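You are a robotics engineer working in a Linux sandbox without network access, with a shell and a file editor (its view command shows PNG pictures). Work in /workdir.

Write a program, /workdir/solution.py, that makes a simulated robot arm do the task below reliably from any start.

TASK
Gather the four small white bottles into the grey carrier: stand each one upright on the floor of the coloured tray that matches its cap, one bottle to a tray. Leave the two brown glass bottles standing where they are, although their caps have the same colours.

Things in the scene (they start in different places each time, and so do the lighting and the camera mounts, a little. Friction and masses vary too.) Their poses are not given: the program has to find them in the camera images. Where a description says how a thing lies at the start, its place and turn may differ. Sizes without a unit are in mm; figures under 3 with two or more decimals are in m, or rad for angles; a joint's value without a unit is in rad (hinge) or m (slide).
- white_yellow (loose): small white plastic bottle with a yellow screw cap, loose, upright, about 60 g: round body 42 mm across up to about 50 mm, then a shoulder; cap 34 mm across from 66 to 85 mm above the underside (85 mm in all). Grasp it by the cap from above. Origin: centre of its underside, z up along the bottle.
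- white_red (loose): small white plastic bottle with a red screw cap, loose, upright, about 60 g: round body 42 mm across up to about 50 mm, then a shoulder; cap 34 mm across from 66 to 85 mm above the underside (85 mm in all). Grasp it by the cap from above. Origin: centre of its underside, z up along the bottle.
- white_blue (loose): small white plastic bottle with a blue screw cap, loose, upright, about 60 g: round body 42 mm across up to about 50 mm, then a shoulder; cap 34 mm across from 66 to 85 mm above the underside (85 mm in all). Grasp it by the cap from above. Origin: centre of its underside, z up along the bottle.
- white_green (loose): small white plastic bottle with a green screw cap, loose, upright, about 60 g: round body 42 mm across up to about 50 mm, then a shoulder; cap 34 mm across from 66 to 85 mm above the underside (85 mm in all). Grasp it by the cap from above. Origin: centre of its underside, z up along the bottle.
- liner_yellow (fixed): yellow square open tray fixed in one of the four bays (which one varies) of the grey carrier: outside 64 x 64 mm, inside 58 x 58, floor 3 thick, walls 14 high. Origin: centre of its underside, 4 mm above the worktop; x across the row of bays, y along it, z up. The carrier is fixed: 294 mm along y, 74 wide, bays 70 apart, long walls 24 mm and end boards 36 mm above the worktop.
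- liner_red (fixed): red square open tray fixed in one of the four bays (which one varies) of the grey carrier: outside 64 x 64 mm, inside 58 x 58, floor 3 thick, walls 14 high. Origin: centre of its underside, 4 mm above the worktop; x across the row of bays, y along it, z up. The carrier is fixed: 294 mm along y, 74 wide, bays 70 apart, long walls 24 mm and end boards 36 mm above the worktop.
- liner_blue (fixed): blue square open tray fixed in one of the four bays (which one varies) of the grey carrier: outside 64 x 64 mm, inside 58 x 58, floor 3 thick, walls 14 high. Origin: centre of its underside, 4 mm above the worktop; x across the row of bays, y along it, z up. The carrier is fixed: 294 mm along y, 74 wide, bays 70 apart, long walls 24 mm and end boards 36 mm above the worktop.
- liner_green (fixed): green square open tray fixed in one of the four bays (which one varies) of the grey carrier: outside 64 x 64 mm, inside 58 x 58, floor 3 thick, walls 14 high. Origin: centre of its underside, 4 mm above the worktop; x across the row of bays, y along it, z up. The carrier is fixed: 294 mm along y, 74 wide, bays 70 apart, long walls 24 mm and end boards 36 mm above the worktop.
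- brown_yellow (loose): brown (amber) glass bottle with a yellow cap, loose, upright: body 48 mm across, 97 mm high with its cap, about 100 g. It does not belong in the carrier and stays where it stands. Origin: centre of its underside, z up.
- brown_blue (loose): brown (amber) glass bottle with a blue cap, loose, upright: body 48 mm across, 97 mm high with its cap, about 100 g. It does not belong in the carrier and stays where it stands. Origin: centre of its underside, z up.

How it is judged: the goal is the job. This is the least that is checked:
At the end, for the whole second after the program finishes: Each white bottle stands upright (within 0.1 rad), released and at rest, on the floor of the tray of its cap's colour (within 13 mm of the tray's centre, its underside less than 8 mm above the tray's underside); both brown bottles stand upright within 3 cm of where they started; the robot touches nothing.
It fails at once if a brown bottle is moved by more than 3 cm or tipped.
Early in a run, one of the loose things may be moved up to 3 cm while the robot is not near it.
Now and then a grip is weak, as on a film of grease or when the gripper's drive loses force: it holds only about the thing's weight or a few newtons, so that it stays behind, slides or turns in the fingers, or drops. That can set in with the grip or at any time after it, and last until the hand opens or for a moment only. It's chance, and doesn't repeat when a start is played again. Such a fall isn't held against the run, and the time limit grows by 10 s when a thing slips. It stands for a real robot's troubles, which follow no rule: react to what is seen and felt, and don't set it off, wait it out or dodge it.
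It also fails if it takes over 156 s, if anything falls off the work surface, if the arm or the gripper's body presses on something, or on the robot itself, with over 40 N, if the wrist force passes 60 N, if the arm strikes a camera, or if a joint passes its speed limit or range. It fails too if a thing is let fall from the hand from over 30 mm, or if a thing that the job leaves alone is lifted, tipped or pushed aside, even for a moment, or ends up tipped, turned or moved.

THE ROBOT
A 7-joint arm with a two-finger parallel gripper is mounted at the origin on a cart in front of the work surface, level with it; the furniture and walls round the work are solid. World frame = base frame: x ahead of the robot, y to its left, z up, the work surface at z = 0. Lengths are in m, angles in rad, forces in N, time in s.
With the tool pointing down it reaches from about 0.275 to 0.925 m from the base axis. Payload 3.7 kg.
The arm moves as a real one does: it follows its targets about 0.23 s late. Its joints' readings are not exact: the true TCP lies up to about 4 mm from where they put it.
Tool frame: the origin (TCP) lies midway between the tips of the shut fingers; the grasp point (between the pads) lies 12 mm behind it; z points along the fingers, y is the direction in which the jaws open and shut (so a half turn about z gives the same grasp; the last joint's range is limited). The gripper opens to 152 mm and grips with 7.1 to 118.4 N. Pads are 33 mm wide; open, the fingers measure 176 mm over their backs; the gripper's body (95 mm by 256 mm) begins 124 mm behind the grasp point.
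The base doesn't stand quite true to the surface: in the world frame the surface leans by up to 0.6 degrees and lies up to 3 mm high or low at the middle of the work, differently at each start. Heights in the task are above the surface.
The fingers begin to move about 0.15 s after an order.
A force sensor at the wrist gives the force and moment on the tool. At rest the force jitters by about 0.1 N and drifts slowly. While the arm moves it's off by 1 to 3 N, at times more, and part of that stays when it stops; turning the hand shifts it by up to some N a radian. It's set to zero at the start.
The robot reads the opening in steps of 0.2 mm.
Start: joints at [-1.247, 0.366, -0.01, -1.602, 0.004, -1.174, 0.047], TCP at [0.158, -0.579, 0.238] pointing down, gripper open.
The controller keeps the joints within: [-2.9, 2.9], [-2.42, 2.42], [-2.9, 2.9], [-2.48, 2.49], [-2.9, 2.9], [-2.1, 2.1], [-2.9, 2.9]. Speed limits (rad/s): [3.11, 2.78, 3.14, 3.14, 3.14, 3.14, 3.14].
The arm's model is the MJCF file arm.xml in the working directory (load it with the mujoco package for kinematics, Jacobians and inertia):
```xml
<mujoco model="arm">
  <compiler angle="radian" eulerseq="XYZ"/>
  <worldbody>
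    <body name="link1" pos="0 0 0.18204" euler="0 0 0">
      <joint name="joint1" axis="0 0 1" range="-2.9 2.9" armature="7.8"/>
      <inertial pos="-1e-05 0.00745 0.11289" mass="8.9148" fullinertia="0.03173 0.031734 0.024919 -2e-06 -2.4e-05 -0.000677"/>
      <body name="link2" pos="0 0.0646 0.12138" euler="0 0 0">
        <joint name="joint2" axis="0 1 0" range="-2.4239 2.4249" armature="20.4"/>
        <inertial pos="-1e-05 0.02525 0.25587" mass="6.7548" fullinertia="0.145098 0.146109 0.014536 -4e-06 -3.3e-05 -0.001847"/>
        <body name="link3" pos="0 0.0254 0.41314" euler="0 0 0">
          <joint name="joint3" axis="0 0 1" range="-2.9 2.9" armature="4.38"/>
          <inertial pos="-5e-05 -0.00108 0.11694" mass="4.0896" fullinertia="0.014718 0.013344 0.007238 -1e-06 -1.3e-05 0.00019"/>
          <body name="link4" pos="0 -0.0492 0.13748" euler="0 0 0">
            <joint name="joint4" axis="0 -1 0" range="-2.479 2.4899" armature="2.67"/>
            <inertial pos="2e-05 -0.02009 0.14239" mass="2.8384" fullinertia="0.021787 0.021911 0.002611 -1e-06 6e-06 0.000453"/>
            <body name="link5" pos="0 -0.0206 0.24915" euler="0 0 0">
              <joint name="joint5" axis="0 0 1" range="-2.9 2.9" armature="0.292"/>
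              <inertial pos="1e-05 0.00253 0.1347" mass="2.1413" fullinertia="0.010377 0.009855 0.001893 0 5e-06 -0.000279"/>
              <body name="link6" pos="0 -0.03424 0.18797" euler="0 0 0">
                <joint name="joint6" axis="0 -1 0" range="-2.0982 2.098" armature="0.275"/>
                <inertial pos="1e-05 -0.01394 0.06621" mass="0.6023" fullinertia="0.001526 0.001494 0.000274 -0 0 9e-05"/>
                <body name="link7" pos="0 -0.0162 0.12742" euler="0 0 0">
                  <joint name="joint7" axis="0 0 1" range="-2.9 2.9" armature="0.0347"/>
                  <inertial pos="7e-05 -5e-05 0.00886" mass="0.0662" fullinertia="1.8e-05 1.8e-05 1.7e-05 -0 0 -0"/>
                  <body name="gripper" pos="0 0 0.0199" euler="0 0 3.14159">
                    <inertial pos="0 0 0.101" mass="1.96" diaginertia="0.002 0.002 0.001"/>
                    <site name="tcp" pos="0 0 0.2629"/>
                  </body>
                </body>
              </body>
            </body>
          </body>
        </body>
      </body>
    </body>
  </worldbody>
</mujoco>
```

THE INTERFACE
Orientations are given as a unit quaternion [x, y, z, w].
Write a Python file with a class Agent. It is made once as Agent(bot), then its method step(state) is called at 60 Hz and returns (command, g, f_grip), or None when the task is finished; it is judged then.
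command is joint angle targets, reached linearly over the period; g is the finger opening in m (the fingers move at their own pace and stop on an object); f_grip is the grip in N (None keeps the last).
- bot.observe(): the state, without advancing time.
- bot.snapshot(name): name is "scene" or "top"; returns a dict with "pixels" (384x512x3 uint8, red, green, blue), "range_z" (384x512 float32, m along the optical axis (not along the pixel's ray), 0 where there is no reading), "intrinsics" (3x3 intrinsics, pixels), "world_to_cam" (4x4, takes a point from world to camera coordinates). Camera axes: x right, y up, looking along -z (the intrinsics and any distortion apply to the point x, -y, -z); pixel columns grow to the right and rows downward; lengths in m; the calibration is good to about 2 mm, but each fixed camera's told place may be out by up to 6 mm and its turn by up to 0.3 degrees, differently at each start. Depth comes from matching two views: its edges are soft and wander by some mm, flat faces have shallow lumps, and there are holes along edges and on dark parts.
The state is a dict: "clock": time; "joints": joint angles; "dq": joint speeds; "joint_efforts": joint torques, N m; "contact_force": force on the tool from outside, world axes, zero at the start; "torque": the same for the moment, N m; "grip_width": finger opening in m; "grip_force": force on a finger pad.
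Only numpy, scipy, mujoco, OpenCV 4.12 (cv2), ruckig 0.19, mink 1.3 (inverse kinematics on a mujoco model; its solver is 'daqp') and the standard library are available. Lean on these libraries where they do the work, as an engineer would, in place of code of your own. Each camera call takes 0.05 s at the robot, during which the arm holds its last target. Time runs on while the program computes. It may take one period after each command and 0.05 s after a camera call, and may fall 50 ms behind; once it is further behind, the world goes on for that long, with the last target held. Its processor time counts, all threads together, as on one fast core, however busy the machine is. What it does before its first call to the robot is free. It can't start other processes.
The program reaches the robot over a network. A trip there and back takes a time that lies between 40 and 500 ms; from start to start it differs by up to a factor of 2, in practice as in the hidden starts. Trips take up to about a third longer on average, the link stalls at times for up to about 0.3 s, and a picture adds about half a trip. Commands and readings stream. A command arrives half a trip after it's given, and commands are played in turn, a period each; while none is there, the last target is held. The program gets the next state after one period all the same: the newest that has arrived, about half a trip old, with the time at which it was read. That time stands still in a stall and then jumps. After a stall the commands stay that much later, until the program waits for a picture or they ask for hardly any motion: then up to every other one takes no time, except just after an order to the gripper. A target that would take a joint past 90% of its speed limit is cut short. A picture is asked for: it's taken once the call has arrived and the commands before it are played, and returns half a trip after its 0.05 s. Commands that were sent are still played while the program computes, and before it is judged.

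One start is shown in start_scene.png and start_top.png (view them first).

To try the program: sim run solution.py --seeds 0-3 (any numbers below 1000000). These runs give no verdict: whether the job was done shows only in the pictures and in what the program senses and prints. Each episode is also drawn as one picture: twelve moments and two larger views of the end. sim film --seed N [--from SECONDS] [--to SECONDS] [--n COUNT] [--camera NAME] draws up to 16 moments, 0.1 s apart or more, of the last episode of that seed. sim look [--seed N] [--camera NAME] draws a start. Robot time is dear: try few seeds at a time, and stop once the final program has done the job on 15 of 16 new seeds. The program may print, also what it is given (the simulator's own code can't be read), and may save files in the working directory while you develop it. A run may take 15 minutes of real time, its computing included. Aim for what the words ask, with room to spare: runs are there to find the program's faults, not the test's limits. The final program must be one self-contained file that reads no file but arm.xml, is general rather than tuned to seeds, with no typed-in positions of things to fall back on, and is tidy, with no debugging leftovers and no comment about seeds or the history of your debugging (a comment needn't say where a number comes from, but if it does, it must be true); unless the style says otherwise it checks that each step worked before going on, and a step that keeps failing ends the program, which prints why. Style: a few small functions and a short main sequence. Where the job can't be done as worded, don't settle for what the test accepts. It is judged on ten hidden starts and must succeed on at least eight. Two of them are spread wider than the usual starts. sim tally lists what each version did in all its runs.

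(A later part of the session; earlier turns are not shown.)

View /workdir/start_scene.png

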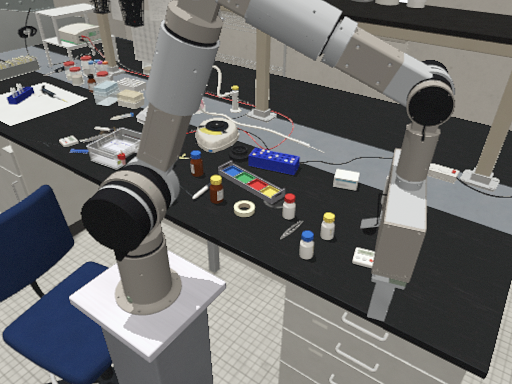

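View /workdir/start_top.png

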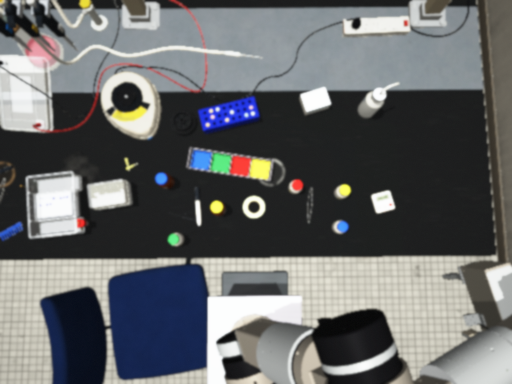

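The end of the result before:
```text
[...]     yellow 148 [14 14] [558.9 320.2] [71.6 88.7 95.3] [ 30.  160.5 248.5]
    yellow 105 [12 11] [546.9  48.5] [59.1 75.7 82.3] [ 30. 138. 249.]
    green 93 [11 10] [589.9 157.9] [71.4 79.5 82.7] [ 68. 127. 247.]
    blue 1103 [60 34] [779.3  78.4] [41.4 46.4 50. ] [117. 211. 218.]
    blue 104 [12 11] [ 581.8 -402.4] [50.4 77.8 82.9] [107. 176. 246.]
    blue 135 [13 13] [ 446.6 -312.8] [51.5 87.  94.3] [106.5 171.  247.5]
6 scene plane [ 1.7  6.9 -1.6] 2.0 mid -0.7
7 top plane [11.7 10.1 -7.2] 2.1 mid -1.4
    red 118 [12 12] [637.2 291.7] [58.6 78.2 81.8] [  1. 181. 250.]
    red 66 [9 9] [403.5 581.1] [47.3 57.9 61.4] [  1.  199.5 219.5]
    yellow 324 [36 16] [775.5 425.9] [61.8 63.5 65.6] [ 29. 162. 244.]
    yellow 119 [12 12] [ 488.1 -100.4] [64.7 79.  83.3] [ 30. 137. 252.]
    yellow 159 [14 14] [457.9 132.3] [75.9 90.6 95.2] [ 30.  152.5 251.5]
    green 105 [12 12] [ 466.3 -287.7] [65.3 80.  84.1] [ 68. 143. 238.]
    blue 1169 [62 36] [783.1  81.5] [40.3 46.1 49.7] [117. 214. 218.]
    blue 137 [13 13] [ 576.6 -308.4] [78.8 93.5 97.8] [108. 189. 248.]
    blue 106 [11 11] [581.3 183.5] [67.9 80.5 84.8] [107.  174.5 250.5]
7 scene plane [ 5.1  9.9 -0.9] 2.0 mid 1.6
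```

```bash
cd /workdir; cat > core.py <<'E'
import cv2, mink, mujoco
import numpy as np
from ruckig import InputParameter, Ruckig, Trajectory
from scipy.spatial.transform import Rotation, Slerp
DT=1/60
HUES = {"red": 1, "yellow": 28, "green": 67, "blue": 108}
UP=np.array([0,0,1.])
def tool_down(yaw):
    jaw=np.array([np.cos(yaw),np.sin(yaw),0])
    return Rotation.from_matrix(np.c_[np.cross(jaw,-UP),jaw,-UP])
class View:
    def __init__(self, shot):
        self.hsv=cv2.cvtColor(shot["pixels"],cv2.COLOR_RGB2HSV).astype(int)
        K,depth=shot["intrinsics"],shot["range_z"]
        pose=np.linalg.inv(shot["world_to_cam"])
        v,u=np.indices(depth.shape)
        self.rays=np.dstack([(u-K[0,2])/K[0,0],(K[1,2]-v)/K[1,1],-np.ones(u.shape)])@pose[:3,:3].T
        self.eye=pose[:3,3]
        self.points=self.eye+self.rays*depth[...,None]
        p=self.points[::2,::2].reshape(-1,3)
        p=p[(abs(p[:,2])<.025)&(np.hypot(p[:,0],p[:,1])<.9)&(p[:,0]>.275)]
        A=np.c_[p[:,:2],np.ones(len(p))];k=np.ones(len(p),bool)
        for t in (.008,.005,.004,.004):
            self.plane=np.linalg.lstsq(A[k],p[k,2],rcond=None)[0];k=abs(A@self.plane-p[:,2])<t
        self.normal=np.r_[-self.plane[:2],1]
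        self.height=np.where(depth>0,self.points@self.normal-self.plane[2],np.nan)
    def at_height(self,mask,h):
        r=self.rays[mask]
        return self.eye+r*((h+self.plane[2]-self.eye@self.normal)/(r@self.normal))[:,None]
    def trays(self):
        out={}
        for c,h in HUES.items():
            m=(abs((self.hsv[...,0]-h+90)%180-90)<9)&(self.hsv[...,1]>90)&(self.hsv[...,2]>110)
            n,L,st,_=cv2.connectedComponentsWithStats(m.astype('u1'))
            for k in range(1,n):
                if 250<st[k,4]<450 and 0<np.nanmedian(self.height[L==k])<.02: out[c]=self.at_height(L==k,.012).mean(0)
        return out
def profile(dist,v,a):
    n=len(dist);i=InputParameter(n);i.current_position=[0.]*n;i.target_position=list(dist)
    i.max_velocity=list(v);i.max_acceleration=list(a);i.max_jerk=list(8*np.array(a))
    from ruckig import Synchronization
    i.synchronization=Synchronization.Phase
    tr=Trajectory(n);Ruckig(n).calculate(i,tr)
    for t in np.arange(DT,tr.duration+DT,DT): yield np.array(tr.at_time(min(t,tr.duration))[0])
class Base:
    def __init__(s,bot):
        s.bot=bot;s.model=mujoco.MjModel.from_xml_path('arm.xml');s.cfg=mink.Configuration(s.model)
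        s.task=mink.FrameTask('tcp','site',1.,1.);s.post=mink.PostureTask(s.model,[0,0,.02,0,.002,0,0]);s.post.set_target(np.zeros(7))
        s.job=s.run();s.q=None;s.g=.152;s.f=20;s.log=[];s.tag=''
    def fk(s,q):
        s.cfg.update(q);T=s.cfg.get_transform_frame_to_world('tcp','site').as_matrix();return T[:3,3],Rotation.from_matrix(T[:3,:3])
    def ik(s,p,R,q,n=3):
        s.cfg.update(q);s.task.set_target(mink.SE3.from_rotation_and_translation(mink.SO3.from_matrix(R.as_matrix()),p))
        for _ in range(n):
            v=mink.solve_ik(s.cfg,[s.task,s.post],1.,'daqp',1e-6);s.cfg.integrate_inplace(v*min(1,.4/(abs(v).max()+1e-9)),1.)
        return s.cfg.q.copy()
    def step(s,st):
        s.st=st
        if s.q is None: s.q=st['joints'].copy()
        try: next(s.job)
        except StopIteration: return None
        s.log.append((s.tag,st['clock'],*s.fk(s.q)[0],*s.fk(st['joints'])[0],*st['contact_force'],s.g,st['grip_width'],st['grip_force']))
        return s.q,s.g,s.f
    def wait(s,t):
        for _ in range(int(t/DT)): yield
    def swing(s,q):
        q0=s.q
        for d in profile(q-q0,[1.3]*7,[2.5]*7): s.q=q0+d;yield
    def line(s,p,v,stop=None):
        p0,R=s.fk(s.q);L=np.linalg.norm(p-p0)
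        for d in profile([L],[v],[.8]):
            s.q=s.ik(p0+(p-p0)*d/L,R,s.q);yield
            if stop and stop(): return True
E
cat core.py > e1.py; cat >> e1.py <<'E'
import pickle
class Agent(Base):
    def run(s):
        V=View(s.bot.snapshot('top'));T=V.trays();P=np.array(list(T.values()));P=P[np.argsort(P[:,1])]
        row=P[3]-P[0];yaw=np.arctan2(row[1],row[0]);c=P[1]-UP*.005
        print(P,np.linalg.norm(np.diff(P,axis=0),axis=1),s.fk(s.q)[1].as_matrix().round(2))
        s.g=0;s.f=10
        for k,y in enumerate([yaw,yaw-np.pi/2]):
            qs=[]
            for yy in (y,y+np.pi):
                q=s.q.copy();q[0]=0;qs.append(s.ik(c+UP*(.16 if k==0 else .04),tool_down(yy),q,40))
            q=min(qs,key=lambda q:abs(q[6]));print(q)
            s.tag='swing';yield from s.swing(q)
            s.tag='down';yield from s.line(c+UP*.022,.2)
            yield from s.wait(.8)
            if k==0:
                s.tag='touch';f0=s.st['contact_force'].copy()
                yield from s.line(c-UP*.012,.006,lambda:s.st['contact_force'][2]-f0[2]>4)
                p=s.fk(s.st['joints'])[0];print('floor',(p-c)*1000);zf=p[2]
                yield from s.wait(1)
            s.tag='up';yield from s.line(np.r_[c[:2],zf+.005],.03)
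            yield from s.wait(.8)
            s.tag='open';f0=s.st['contact_force'].copy()
            for g in np.arange(0,.05,.012*DT):
                s.g=g;yield
                if np.linalg.norm(s.st['contact_force']-f0)>4:break
            yield from s.wait(.8);s.g=0;s.tag='close'
            yield from s.wait(.8)
            s.tag='rise';yield from s.line(c+UP*.04,.1)
        pickle.dump(s.log,open('log.pkl','wb'))
E
sim run e1.py --seeds 0; cat > pl.py <<'E'
import pickle,numpy as np,sys
L=pickle.load(open('log.pkl','rb'))
for i,l in enumerate(L):
    if i%int(sys.argv[1])==0: print('%-6s %5.2f'%l[:2],'cmd %6.1f %6.1f %6.1f act %6.1f %6.1f %6.1f'%tuple(np.array(l[2:8])*1000),'F %5.1f %5.1f %5.1f'%l[8:11],'g %.1f %.1f %.1f'%(l[11]*1000,l[12]*1000,l[13]))
E
python pl.py 7
```

```text
seed 0: ran (24.2 s)
  peaks (forces smoothed over 0.04 s; joint_speed as a share of its limit): {'wrist_N': 38.69, 'joint_speed': 0.42}
  printed:
    [[ 0.5986304  -0.07912506  0.01416727]
     [ 0.61320237 -0.01073433  0.01459605]
     [ 0.6280617   0.05842905  0.01502966]
     [ 0.64379204  0.12792759  0.01546535]] [0.06992723 0.07074292 0.07125785] [[ 0.26 -0.96 -0.  ]
     [-0.96 -0.26  0.  ]
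     [-0.   -0.   -1.  ]]
    [ 3.18237450e-02  4.42104895e-01 -5.49746428e-16 -1.65949983e+00
     -1.10811943e-13 -1.03998793e+00  2.46579595e-01]
    floor [0.01964928 0.64010996 0.27824374]
    [ 3.18237450e-02  5.75848164e-01 -9.51466982e-14 -1.76855930e+00
     -1.24998442e-11 -7.97185185e-01 -1.32421673e+00]
seed 0 drawn, picture: /workdir/pics/film_9_0.png
1 run
swing   0.00 cmd  157.6 -578.4  237.8 act  157.6 -578.4  237.8 F   0.0   0.0   0.0 g 0.0 152.5 0.0
swing   0.27 cmd  162.2 -577.2  237.3 act  157.6 -578.4  237.8 F  -0.0  -0.1  -0.1 g 0.0 152.5 0.0
swing   0.42 cmd  184.1 -571.2  235.3 act  157.6 -578.4  237.8 F  -0.1  -0.0   0.0 g 0.0 152.5 0.0
swing   0.55 cmd  225.2 -557.3  231.5 act  157.5 -578.4  237.8 F  -0.1  -0.2  -0.2 g 0.0 143.3 0.0
swing   0.65 cmd  283.8 -531.5  225.9 act  158.3 -578.2  237.8 F  -1.8   0.1   0.1 g 0.0 122.6 0.0
swing   0.77 cmd  355.6 -488.5  218.5 act  169.9 -574.9  237.8 F  -4.6  -1.1   1.3 g 0.0 96.4 0.0
swing   0.88 cmd  426.9 -430.1  210.4 act  196.0 -568.4  237.7 F  -3.4  -1.2  -0.3 g 0.0 71.9 0.0
swing   1.02 cmd  488.7 -361.2  202.3 act  253.1 -549.8  234.8 F  -1.3  -1.5  -0.3 g 0.0 39.9 0.0
swing   1.12 cmd  539.3 -283.4  194.2 act  311.9 -521.8  229.8 F  -1.8  -1.2   0.1 g 0.0 15.4 0.0
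swing   1.24 cmd  577.1 -199.6  186.3 act  381.5 -475.5  222.3 F  -1.8  -0.6  -0.3 g 0.0 1.4 0.0
swing   1.34 cmd  599.1 -123.8  179.4 act  439.3 -424.9  215.6 F  -1.0  -0.6  -2.8 g 0.0 0.5 0.0
swing   1.48 cmd  609.0  -66.3  174.4 act  507.6 -343.9  206.4 F   0.8  -0.8   0.6 g 0.0 0.5 0.0
swing   1.57 cmd  612.4  -29.0  171.2 act  549.2 -275.7  199.6 F  -0.3   0.1  -0.4 g 0.0 0.5 0.0
swing   1.68 cmd  613.1  -12.5  169.8 act  582.1 -200.7  192.5 F   0.2   0.7  -0.9 g 0.0 0.5 0.0
down    1.81 cmd  613.2  -10.7  169.6 act  604.1 -124.0  185.6 F  -0.7   3.1  -1.6 g 0.0 0.5 0.0
down    1.93 cmd  613.2  -10.7  167.1 act  613.7  -66.6  180.7 F   0.5   2.6   0.3 g 0.0 0.5 0.0
down    2.06 cmd  613.2  -10.7  155.0 act  616.7  -32.1  177.7 F  -1.4   2.1  -0.4 g 0.0 0.5 0.0
down    2.17 cmd  613.2  -10.7  133.8 act  616.7  -18.8  175.5 F  -2.0   1.0  -0.1 g 0.0 0.5 0.0
down    2.30 cmd  613.2  -10.7  110.4 act  615.3  -14.4  169.3 F  -2.1   0.6   1.3 g 0.0 0.5 0.0
down    2.42 cmd  613.2  -10.7   87.1 act  614.7  -13.4  157.5 F  -1.6  -0.3   1.1 g 0.0 0.5 0.0
down    2.52 cmd  613.2  -10.7   63.8 act  614.2  -12.6  140.1 F  -2.9  -0.7   0.5 g 0.0 0.5 0.0
down    2.64 cmd  613.2  -10.7   43.6 act  613.9  -12.3  118.5 F  -1.6  -0.5  -0.2 g 0.0 0.5 0.0
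down    2.76 cmd  613.2  -10.7   33.2 act  613.7  -12.3   96.5 F  -0.7   0.8  -1.0 g 0.0 0.5 0.0
down    2.87 cmd  613.2  -10.7   31.6 act  613.7  -12.3   75.8 F  -1.7  -1.3   0.1 g 0.0 0.5 0.0
down    2.99 cmd  613.2  -10.7   31.6 act  613.1  -12.3   53.7 F  -2.0  -1.6  -1.0 g 0.0 0.5 0.0
down    3.10 cmd  613.2  -10.7   31.6 act  612.4  -12.4   40.6 F  -1.4   0.2  -1.1 g 0.0 0.5 0.0
down    3.23 cmd  613.2  -10.7   31.6 act  612.7  -11.9   34.4 F  -1.9  -1.1  -0.3 g 0.0 0.5 0.0
down    3.34 cmd  613.2  -10.7   31.6 act  613.4  -11.2   33.2 F  -1.9  -0.6  -0.2 g 0.0 0.5 0.0
down    3.46 cmd  613.2  -10.7   31.6 act  613.6  -10.6   32.8 F  -2.2  -0.2   0.3 g 0.0 0.5 0.0
down    3.58 cmd  613.2  -10.7   31.6 act  613.7  -10.4   32.4 F  -2.2  -0.4  -0.2 g 0.0 0.5 0.0
touch   3.70 cmd  613.2  -10.7   31.6 act  613.5  -10.4   32.0 F  -2.2  -0.5  -0.3 g 0.0 0.5 0.0
touch   3.79 cmd  613.2  -10.7   31.0 act  613.4  -10.4   31.8 F  -2.0  -0.5  -0.2 g 0.0 0.5 0.0
touch   3.92 cmd  613.2  -10.7   30.3 act  613.3  -10.4   31.6 F  -2.1  -0.5  -0.3 g 0.0 0.5 0.0
touch   4.05 cmd  613.2  -10.7   29.6 act  613.3  -10.4   31.5 F  -2.1  -0.4  -0.2 g 0.0 0.5 0.0
touch   4.16 cmd  613.2  -10.7   28.9 act  613.3  -10.4   31.0 F  -1.9  -0.8  -0.1 g 0.0 0.5 0.0
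touch   4.28 cmd  613.2  -10.7   28.2 act  613.3  -10.4   30.4 F  -1.6  -0.5   0.0 g 0.0 0.5 0.0
touch   4.39 cmd  613.2  -10.7   27.5 act  613.3  -10.4   29.7 F  -2.1  -0.5  -0.5 g 0.0 0.5 0.0
touch   4.51 cmd  613.2  -10.7   26.8 act  613.3  -10.4   29.0 F  -1.7  -0.7  -0.3 g 0.0 0.5 0.0
touch   4.61 cmd  613.2  -10.7   26.1 act  613.3  -10.4   28.5 F  -2.0  -0.4  -0.0 g 0.0 0.5 0.0
touch   4.74 cmd  613.2  -10.7   25.4 act  613.3  -10.4   27.7 F  -2.0  -0.6   0.0 g 0.0 0.5 0.0
touch   4.87 cmd  613.2  -10.7   24.7 act  613.3  -10.4   27.0 F  -2.0  -0.8  -0.1 g 0.0 0.5 0.0
touch   4.97 cmd  613.2  -10.7   24.0 act  613.3  -10.4   26.4 F  -1.9  -0.5  -0.2 g 0.0 0.5 0.0
touch   5.09 cmd  613.2  -10.7   23.3 act  613.3  -10.4   25.6 F  -2.0  -0.5  -0.3 g 0.0 0.5 0.0
touch   5.22 cmd  613.2  -10.7   22.6 act  613.3  -10.4   24.9 F  -1.9  -1.0   0.3 g 0.0 0.5 0.0
touch   5.33 cmd  613.2  -10.7   21.9 act  613.3  -10.4   24.2 F  -1.9  -0.5  -0.4 g 0.0 0.5 0.0
touch   5.44 cmd  613.2  -10.7   21.2 act  613.3  -10.4   23.5 F  -2.1  -0.7   0.2 g 0.0 0.5 0.0
touch   5.55 cmd  613.2  -10.7   20.5 act  613.3  -10.4   22.9 F  -1.8  -0.6   0.3 g 0.0 0.5 0.0
touch   5.68 cmd  613.2  -10.7   19.8 act  613.3  -10.4   22.1 F  -1.7  -0.6   0.2 g 0.0 0.5 0.0
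touch   5.79 cmd  613.2  -10.7   19.1 act  613.3  -10.4   21.4 F  -1.7  -0.8   0.2 g 0.0 0.5 0.0
touch   5.90 cmd  613.2  -10.7   18.4 act  613.3  -10.4   20.8 F  -1.7  -0.8   0.1 g 0.0 0.5 0.0
touch   6.03 cmd  613.2  -10.7   17.7 act  613.3  -10.4   20.0 F  -1.8  -0.3   0.1 g 0.0 0.5 0.0
touch   6.12 cmd  613.2  -10.7   17.0 act  613.3  -10.4   19.4 F  -1.8  -0.2  -0.3 g 0.0 0.5 0.0
touch   6.25 cmd  613.2  -10.7   16.3 act  613.3  -10.4   18.7 F  -1.9  -0.5  -0.2 g 0.0 0.5 0.0
touch   6.35 cmd  613.2  -10.7   15.6 act  613.3  -10.4   18.1 F  -1.7  -0.3   0.1 g 0.0 0.5 0.0
touch   6.49 cmd  613.2  -10.7   14.9 act  613.3  -10.4   17.2 F  -1.9  -0.4  -0.1 g 0.0 0.5 0.0
touch   6.61 cmd  613.2  -10.7   14.2 act  613.3  -10.4   16.5 F  -1.9  -0.4  -0.1 g 0.0 0.5 0.0
touch   6.70 cmd  613.2  -10.7   13.5 act  613.3  -10.4   16.0 F  -1.5  -0.2   0.1 g 0.0 0.5 0.0
touch   6.83 cmd  613.2  -10.7   12.8 act  613.3  -10.4   15.2 F  -1.8  -0.3  -0.0 g 0.0 0.5 0.0
touch   6.96 cmd  613.2  -10.7   12.1 act  613.3  -10.4   14.4 F  -2.2  -0.3   0.1 g 0.0 0.5 0.0
touch   7.08 cmd  613.2  -10.7   11.4 act  613.3  -10.4   13.7 F  -2.0  -0.4   0.0 g 0.0 0.5 0.0
touch   7.19 cmd  613.2  -10.7   10.7 act  613.3  -10.4   13.0 F  -1.8  -0.1   0.3 g 0.0 0.5 0.0
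touch   7.30 cmd  613.2  -10.7   10.0 act  613.3  -10.4   12.4 F  -1.7  -0.5  -0.2 g 0.0 0.5 0.0
touch   7.42 cmd  613.2  -10.7    9.3 act  613.3  -10.4   11.6 F  -1.9  -0.5  -0.3 g 0.0 0.5 0.0
touch   7.53 cmd  613.2  -10.7    8.6 act  613.3  -10.4   11.1 F  -1.3  -1.1  -0.0 g 0.0 0.5 0.0
touch   7.67 cmd  613.2  -10.7    7.9 act  613.2  -10.0   10.2 F  -1.6  -0.2  -0.5 g 0.0 0.5 0.0
touch   7.77 cmd  613.2  -10.7    7.6 act  613.2  -10.1    9.8 F  -3.8   5.3  14.8 g 0.0 0.5 7.6
touch   7.89 cmd  613.2  -10.7    7.6 act  613.2  -10.1    9.8 F  -3.6   5.0  14.4 g 0.0 0.5 7.3
touch   8.01 cmd  613.2  -10.7    7.6 act  613.2  -10.1    9.8 F  -5.8   5.1  16.4 g 0.0 0.5 8.2
touch   8.12 cmd  613.2  -10.7    7.6 act  613.2  -10.1    9.8 F  -8.7   6.7  37.2 g 0.0 0.5 18.7
touch   8.25 cmd  613.2  -10.7    7.6 act  613.2  -10.1    9.8 F  -8.6   6.6  37.3 g 0.0 0.5 18.7
touch   8.36 cmd  613.2  -10.7    7.6 act  613.2  -10.1    9.8 F  -8.6   6.6  37.1 g 0.0 0.5 18.7
touch   8.47 cmd  613.2  -10.7    7.6 act  613.2  -10.1    9.8 F  -8.7   6.7  37.3 g 0.0 0.5 18.7
touch   8.59 cmd  613.2  -10.7    7.6 act  613.2  -10.1    9.8 F  -8.6   6.7  37.2 g 0.0 0.5 18.7
touch   8.71 cmd  613.2  -10.7    7.6 act  613.2  -10.1    9.8 F  -8.6   6.6  37.1 g 0.0 0.5 18.7
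up      8.82 cmd  613.2  -10.7    9.0 act  613.2  -10.1    9.8 F  -8.8   6.8  37.0 g 0.0 0.5 18.7
up      8.94 cmd  613.2  -10.7   12.5 act  613.2  -10.1    9.8 F  -8.5   6.6  37.1 g 0.0 0.5 18.7
up      9.06 cmd  613.2  -10.7   14.8 act  613.2  -10.1    9.8 F  -8.7   6.8  37.1 g 0.0 0.5 18.6
up      9.17 cmd  613.2  -10.7   14.9 act  613.2  -10.1    9.8 F  -8.7   6.7  37.3 g 0.0 0.5 18.7
up      9.28 cmd  613.2  -10.7   14.9 act  613.2  -10.1    9.8 F  -8.6   6.8  37.3 g 0.0 0.5 18.6
up      9.40 cmd  613.2  -10.7   14.9 act  613.2  -10.1    9.8 F  -4.2   6.2  32.7 g 0.0 0.5 16.4
up      9.53 cmd  613.2  -10.7   14.9 act  613.2  -10.1    9.8 F  -2.2   6.0  30.4 g 0.0 0.5 15.3
up      9.64 cmd  613.2  -10.7   14.9 act  613.2  -10.1    9.8 F  -1.6   6.0  29.9 g 0.0 0.5 15.0
up      9.76 cmd  613.2  -10.7   14.9 act  613.2  -10.1    9.8 F  -1.6   5.9  29.7 g 0.0 0.5 14.9
up      9.88 cmd  613.2  -10.7   14.9 act  613.2  -10.1    9.8 F  -1.5   6.1  29.5 g 0.0 0.5 14.9
open    9.97 cmd  613.2  -10.7   14.9 act  613.2  -10.1    9.8 F  -1.5   6.0  29.6 g 1.0 0.5 14.9
open   10.11 cmd  613.2  -10.7   14.9 act  613.2  -10.1    9.8 F  -1.6   6.0  29.7 g 2.4 0.5 14.9
open   10.22 cmd  613.2  -10.7   14.9 act  613.2  -10.1    9.8 F  -1.5   5.9  29.6 g 3.8 0.5 14.9
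open   10.34 cmd  613.2  -10.7   14.9 act  613.1  -10.3    9.8 F  -2.1   0.6  28.3 g 4.8 1.1 14.2
open   10.44 cmd  613.2  -10.7   14.9 act  613.0  -10.9    9.8 F  -2.3   0.2  23.9 g 4.8 2.2 11.9
open   10.57 cmd  613.2  -10.7   14.9 act  612.8  -11.6    9.8 F  -2.9  -3.7  19.0 g 4.8 3.8 9.4
open   10.68 cmd  613.2  -10.7   14.9 act  612.8  -12.0    9.8 F  -2.8  -4.1  16.2 g 4.8 4.6 8.0
open   10.81 cmd  613.2  -10.7   14.9 act  612.7  -12.1    9.9 F  -1.1  -4.7  14.2 g 4.8 4.8 7.0
open   10.93 cmd  613.2  -10.7   14.9 act  612.7  -12.1    9.8 F  -1.0  -4.9  14.0 g 4.8 4.8 7.0
open   11.04 cmd  613.2  -10.7   14.9 act  612.7  -12.1    9.8 F  -1.2  -4.7  14.1 g 4.8 4.8 7.0
close  11.15 cmd  613.2  -10.7   14.9 act  612.7  -12.1    9.8 F  -1.1  -4.8  14.0 g 0.0 4.8 7.0
close  11.28 cmd  613.2  -10.7   14.9 act  612.7  -12.1    9.9 F  -1.3  -4.8  14.1 g 0.0 4.8 7.0
close  11.39 cmd  613.2  -10.7   14.9 act  612.7  -12.1    9.8 F  -1.1  -4.9  14.2 g 0.0 4.8 7.0
close  11.51 cmd  613.2  -10.7   14.9 act  613.0  -10.5    9.8 F   5.5  15.7  18.0 g 0.0 1.1 9.2
close  11.61 cmd  613.2  -10.7   14.9 act  613.0  -10.5    9.8 F   5.5  15.0  18.4 g 0.0 1.0 9.2
close  11.73 cmd  613.2  -10.7   14.9 act  613.0  -10.5    9.8 F   5.7  15.1  18.3 g 0.0 1.0 9.2
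close  11.86 cmd  613.2  -10.7   14.9 act  613.0  -10.5    9.8 F   5.7  15.2  18.5 g 0.0 1.0 9.2
rise   11.96 cmd  613.2  -10.7   15.2 act  613.0  -10.5    9.8 F   5.7  15.0  18.3 g 0.0 1.0 9.2
rise   12.09 cmd  613.2  -10.7   21.0 act  613.0  -10.5    9.8 F   5.8  15.1  18.5 g 0.0 1.0 9.2
rise   12.22 cmd  613.2  -10.7   32.4 act  613.0  -10.5    9.8 F   5.5  15.2  18.3 g 0.0 1.0 9.2
rise   12.32 cmd  613.2  -10.7   43.7 act  613.0  -10.5    9.8 F   5.8  15.0  17.9 g 0.0 1.0 9.1
rise   12.44 cmd  613.2  -10.7   49.3 act  608.3  -11.2   11.9 F  -2.5  -1.4  -1.1 g 0.0 0.5 0.0
swing  12.56 cmd  613.2  -10.7   49.6 act  605.9  -11.1   21.5 F  -2.8   1.6  -1.2 g 0.0 0.5 0.0
swing  12.66 cmd  613.2  -10.7   49.6 act  609.4  -11.0   33.9 F  -1.4  -1.4   0.8 g 0.0 0.5 0.0
swing  12.78 cmd  613.2  -10.7   49.6 act  612.4  -10.9   44.8 F  -1.9  -0.1   1.0 g 0.0 0.5 0.0
swing  12.90 cmd  613.2  -10.7   49.6 act  612.8  -11.3   48.2 F  -1.9  -0.8   0.2 g 0.0 0.5 0.0
swing  13.03 cmd  613.2  -10.7   49.6 act  612.6  -11.7   48.8 F  -1.7  -1.1  -0.3 g 0.0 0.5 0.0
swing  13.12 cmd  613.2  -10.7   49.6 act  612.5  -11.8   48.9 F  -2.1  -0.6   0.4 g 0.0 0.5 0.0
swing  13.27 cmd  613.2  -10.7   49.6 act  612.5  -11.7   48.9 F  -2.6  -0.3  -0.5 g 0.0 0.5 0.0
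swing  13.38 cmd  613.2  -10.7   49.6 act  612.4  -11.7   48.9 F  -2.0  -0.1  -0.7 g 0.0 0.5 0.0
swing  13.50 cmd  613.2  -10.7   49.6 act  612.4  -11.8   48.9 F  -2.5  -0.5  -0.3 g 0.0 0.5 0.0
swing  13.61 cmd  613.2  -10.7   49.6 act  612.4  -11.8   48.9 F  -2.4  -1.0  -0.7 g 0.0 0.5 0.0
swing  13.72 cmd  613.2  -10.7   49.6 act  612.4  -11.7   48.9 F  -2.9  -1.1  -0.5 g 0.0 0.5 0.0
swing  13.84 cmd  613.2  -10.7   49.6 act  612.4  -11.8   48.9 F  -2.9  -2.3   0.2 g 0.0 0.5 0.0
swing  13.97 cmd  613.2  -10.7   49.6 act  612.4  -11.8   48.9 F  -3.1  -2.0   1.1 g 0.0 0.5 0.0
swing  14.07 cmd  613.2  -10.7   49.6 act  612.5  -11.7   49.0 F  -1.7  -1.8   0.8 g 0.0 0.5 0.0
swing  14.19 cmd  613.2  -10.7   49.6 act  612.4  -11.8   48.9 F  -2.1  -2.6  -0.4 g 0.0 0.5 0.0
swing  14.30 cmd  613.2  -10.7   49.6 act  612.4  -11.8   48.9 F  -1.8  -2.3  -0.0 g 0.0 0.5 0.0
down   14.43 cmd  613.2  -10.7   49.5 act  612.5  -11.7   48.9 F  -2.0  -2.9  -0.6 g 0.0 0.5 0.0
down   14.54 cmd  613.2  -10.7   45.0 act  612.4  -11.8   48.9 F  -1.8  -3.1  -0.4 g 0.0 0.5 0.0
down   14.66 cmd  613.2  -10.7   36.1 act  612.4  -11.7   48.9 F  -1.8  -2.9  -0.6 g 0.0 0.5 0.0
down   14.77 cmd  613.2  -10.7   31.7 act  612.4  -11.7   48.9 F  -1.4  -2.7  -0.1 g 0.0 0.5 0.0
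down   14.88 cmd  613.2  -10.7   31.6 act  613.7  -11.0   48.9 F  -2.3  -3.8  -0.8 g 0.0 0.5 0.0
down   15.00 cmd  613.2  -10.7   31.6 act  618.8  -10.7   46.1 F  -1.8  -3.2  -0.0 g 0.0 0.5 0.0
down   15.12 cmd  613.2  -10.7   31.6 act  617.9  -10.5   38.8 F  -2.1  -2.6  -0.4 g 0.0 0.5 0.0
down   15.24 cmd  613.2  -10.7   31.6 act  615.1  -10.6   34.3 F  -1.2  -2.7  -0.7 g 0.0 0.5 0.0
down   15.33 cmd  613.2  -10.7   31.6 act  614.3  -10.6   33.0 F  -1.6  -2.9  -0.5 g 0.0 0.5 0.0
down   15.48 cmd  613.2  -10.7   31.6 act  613.8  -10.7   32.3 F  -1.9  -3.0  -0.0 g 0.0 0.5 0.0
down   15.59 cmd  613.2  -10.7   31.6 act  613.6  -10.7   32.0 F  -1.6  -3.4  -0.1 g 0.0 0.5 0.0
up     15.70 cmd  613.2  -10.7   31.0 act  613.4  -10.7   31.8 F  -1.3  -3.0  -0.0 g 0.0 0.5 0.0
up     15.81 cmd  613.2  -10.7   27.7 act  613.3  -10.7   31.7 F  -1.3  -3.1  -0.2 g 0.0 0.5 0.0
up     15.93 cmd  613.2  -10.7   24.2 act  613.3  -10.7   31.6 F  -1.2  -2.8  -0.0 g 0.0 0.5 0.0
up     16.04 cmd  613.2  -10.7   20.7 act  613.4  -10.7   30.9 F  -1.1  -3.3   0.3 g 0.0 0.5 0.0
up     16.17 cmd  613.2  -10.7   17.2 act  613.4  -10.7   28.4 F  -1.5  -3.1  -0.0 g 0.0 0.5 0.0
up     16.27 cmd  613.2  -10.7   14.9 act  613.2  -10.7   25.4 F  -1.4  -3.2   0.1 g 0.0 0.5 0.0
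up     16.40 cmd  613.2  -10.7   14.9 act  613.2  -10.7   21.8 F  -2.2  -3.4   0.1 g 0.0 0.5 0.0
up     16.52 cmd  613.2  -10.7   14.9 act  613.1  -10.7   18.2 F  -1.4  -2.7  -0.0 g 0.0 0.5 0.0
up     16.64 cmd  613.2  -10.7   14.9 act  613.0  -10.7   15.9 F  -1.8  -2.6  -0.2 g 0.0 0.5 0.0
up     16.74 cmd  613.2  -10.7   14.9 act  613.1  -10.7   15.3 F  -1.7  -2.8  -0.2 g 0.0 0.5 0.0
up     16.88 cmd  613.2  -10.7   14.9 act  613.3  -10.7   15.1 F  -1.4  -3.0  -0.1 g 0.0 0.5 0.0
up     16.98 cmd  613.2  -10.7   14.9 act  613.3  -10.7   15.1 F  -1.6  -3.0  -0.2 g 0.0 0.5 0.0
up     17.11 cmd  613.2  -10.7   14.9 act  613.3  -10.7   15.1 F  -1.6  -2.9   0.0 g 0.0 0.5 0.0
open   17.20 cmd  613.2  -10.7   14.9 act  613.3  -10.7   15.1 F  -1.5  -3.1  -0.0 g 1.0 0.5 0.0
open   17.34 cmd  613.2  -10.7   14.9 act  613.3  -10.7   15.1 F  -1.5  -3.0  -0.1 g 2.4 0.5 0.0
open   17.46 cmd  613.2  -10.7   14.9 act  613.3  -10.7   15.1 F  -1.6  -2.9  -0.2 g 3.8 0.5 0.0
open   17.58 cmd  613.2  -10.7   14.9 act  613.3  -10.7   15.1 F  -1.6  -3.0  -0.1 g 5.2 1.0 0.0
open   17.70 cmd  613.2  -10.7   14.9 act  613.3  -10.7   15.1 F  -1.5  -3.0  -0.2 g 6.6 2.2 0.0
open   17.80 cmd  613.2  -10.7   14.9 act  613.3  -10.7   15.1 F  -1.6  -2.8  -0.2 g 8.0 3.5 0.0
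open   17.92 cmd  613.2  -10.7   14.9 act  613.3  -10.7   15.1 F  -1.6  -3.0  -0.1 g 9.4 4.8 0.0
open   18.04 cmd  613.2  -10.7   14.9 act  613.3  -10.7   15.1 F  -1.6  -2.9   0.2 g 10.8 6.4 0.0
open   18.16 cmd  613.2  -10.7   14.9 act  613.0  -10.7   14.4 F  -1.6  -2.9  -0.4 g 12.2 7.8 0.0
open   18.27 cmd  613.2  -10.7   14.9 act  612.9  -10.7   14.1 F  -1.7  -2.9  -0.4 g 13.6 9.1 0.0
open   18.38 cmd  613.2  -10.7   14.9 act  612.9  -10.7   14.1 F  -1.8  -3.0  -0.2 g 15.0 10.3 0.0
open   18.50 cmd  613.2  -10.7   14.9 act  612.9  -10.7   14.2 F  -1.7  -3.3  -0.2 g 16.4 11.8 0.0
open   18.62 cmd  613.2  -10.7   14.9 act  612.9  -10.7   14.1 F  -1.7  -3.1  -0.5 g 17.8 13.4 0.0
open   18.74 cmd  613.2  -10.7   14.9 act  612.9  -10.7   14.2 F  -1.7  -3.2  -0.2 g 19.2 14.2 0.0
open   18.87 cmd  613.2  -10.7   14.9 act  612.9  -10.7   14.2 F  -1.5  -3.1  -0.2 g 20.6 15.6 0.0
open   18.97 cmd  613.2  -10.7   14.9 act  612.9  -10.7   14.1 F  -1.8  -3.0  -0.2 g 22.0 16.7 0.0
open   19.09 cmd  613.2  -10.7   14.9 act  612.9  -10.7   14.2 F  -1.7  -3.3  -0.3 g 23.4 18.3 0.0
open   19.21 cmd  613.2  -10.7   14.9 act  612.9  -10.7   14.2 F  -1.6  -3.2  -0.3 g 24.8 19.6 0.0
open   19.32 cmd  613.2  -10.7   14.9 act  612.9  -10.7   14.2 F  -1.6  -3.0  -0.4 g 26.2 21.0 0.0
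open   19.45 cmd  613.2  -10.7   14.9 act  612.9  -10.7   14.1 F  -1.8  -3.1  -0.1 g 27.6 22.6 0.0
open   19.56 cmd  613.2  -10.7   14.9 act  612.9  -10.7   14.1 F  -1.5  -3.1  -0.1 g 29.0 23.9 0.0
open   19.68 cmd  613.2  -10.7   14.9 act  612.9  -10.7   14.2 F  -1.6  -3.2  -0.3 g 30.4 25.3 0.0
open   19.79 cmd  613.2  -10.7   14.9 act  612.9  -10.7   14.2 F  -1.7  -3.0  -0.1 g 31.8 26.6 0.0
open   19.90 cmd  613.2  -10.7   14.9 act  612.9  -10.7   14.1 F  -1.8  -3.0  -0.3 g 33.2 28.0 0.0
open   20.02 cmd  613.2  -10.7   14.9 act  612.9  -10.7   14.1 F  -1.6  -3.0  -0.3 g 34.6 29.3 0.0
open   20.13 cmd  613.2  -10.7   14.9 act  612.9  -10.7   14.2 F  -1.7  -3.1  -0.1 g 36.0 30.7 0.0
open   20.25 cmd  613.2  -10.7   14.9 act  612.9  -10.7   14.2 F  -1.6  -3.0  -0.2 g 37.4 32.1 0.0
open   20.38 cmd  613.2  -10.7   14.9 act  612.8  -10.6   14.1 F  -4.2  -2.4   1.6 g 38.8 33.5 1.3
open   20.49 cmd  613.2  -10.7   14.9 act  612.1  -10.6   13.9 F  -7.5   0.3   6.0 g 38.8 35.0 3.2
open   20.59 cmd  613.2  -10.7   14.9 act  611.9  -10.6   13.9 F  -7.9   1.1   9.4 g 38.8 35.5 10.0
open   20.73 cmd  613.2  -10.7   14.9 act  611.9  -10.6   13.9 F  -8.3   1.4   9.5 g 38.8 35.5 10.0
open   20.83 cmd  613.2  -10.7   14.9 act  611.9  -10.6   13.9 F  -8.2   1.2   9.8 g 38.8 35.5 10.0
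open   20.95 cmd  613.2  -10.7   14.9 act  611.9  -10.6   13.9 F  -8.1   1.4   9.7 g 38.8 35.5 10.0
open   21.07 cmd  613.2  -10.7   14.9 act  611.9  -10.6   13.9 F  -8.1   1.3   9.4 g 38.8 35.5 10.0
close  21.17 cmd  613.2  -10.7   14.9 act  611.9  -10.6   13.9 F  -8.3   1.3   9.5 g 0.0 35.5 10.0
close  21.32 cmd  613.2  -10.7   14.9 act  611.9  -10.6   13.9 F  -8.2   1.4   9.2 g 0.0 35.5 10.0
close  21.40 cmd  613.2  -10.7   14.9 act  611.9  -10.6   13.9 F  -8.1   1.4   9.6 g 0.0 35.5 10.0
close  21.53 cmd  613.2  -10.7   14.9 act  612.3  -10.8   13.9 F   0.1  -3.4   0.0 g 0.0 32.6 0.0
close  21.66 cmd  613.2  -10.7   14.9 act  612.2  -10.7   13.9 F  -1.1  -2.5  -0.7 g 0.0 8.9 0.0
close  21.78 cmd  613.2  -10.7   14.9 act  612.2  -10.7   13.9 F  -1.0  -2.6  -0.4 g 0.0 0.6 0.0
close  21.89 cmd  613.2  -10.7   14.9 act  612.2  -10.7   13.9 F  -1.2  -2.9  -0.6 g 0.0 0.5 0.0
rise   22.01 cmd  613.2  -10.7   14.9 act  612.2  -10.7   13.9 F  -1.2  -2.7  -0.3 g 0.0 0.5 0.0
rise   22.12 cmd  613.2  -10.7   18.4 act  612.2  -10.7   13.9 F  -1.3  -2.8  -0.3 g 0.0 0.5 0.0
rise   22.15 cmd  613.2  -10.7   29.0 act  612.2  -10.7   13.9 F  -1.4  -2.7  -0.4 g 0.0 0.5 0.0
rise   22.36 cmd  613.2  -10.7   40.7 act  612.2  -10.7   13.9 F  -1.3  -2.6  -0.2 g 0.0 0.5 0.0
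rise   22.48 cmd  613.2  -10.7   48.6 act  612.2  -10.7   13.9 F  -0.9  -2.7  -0.3 g 0.0 0.5 0.0
```

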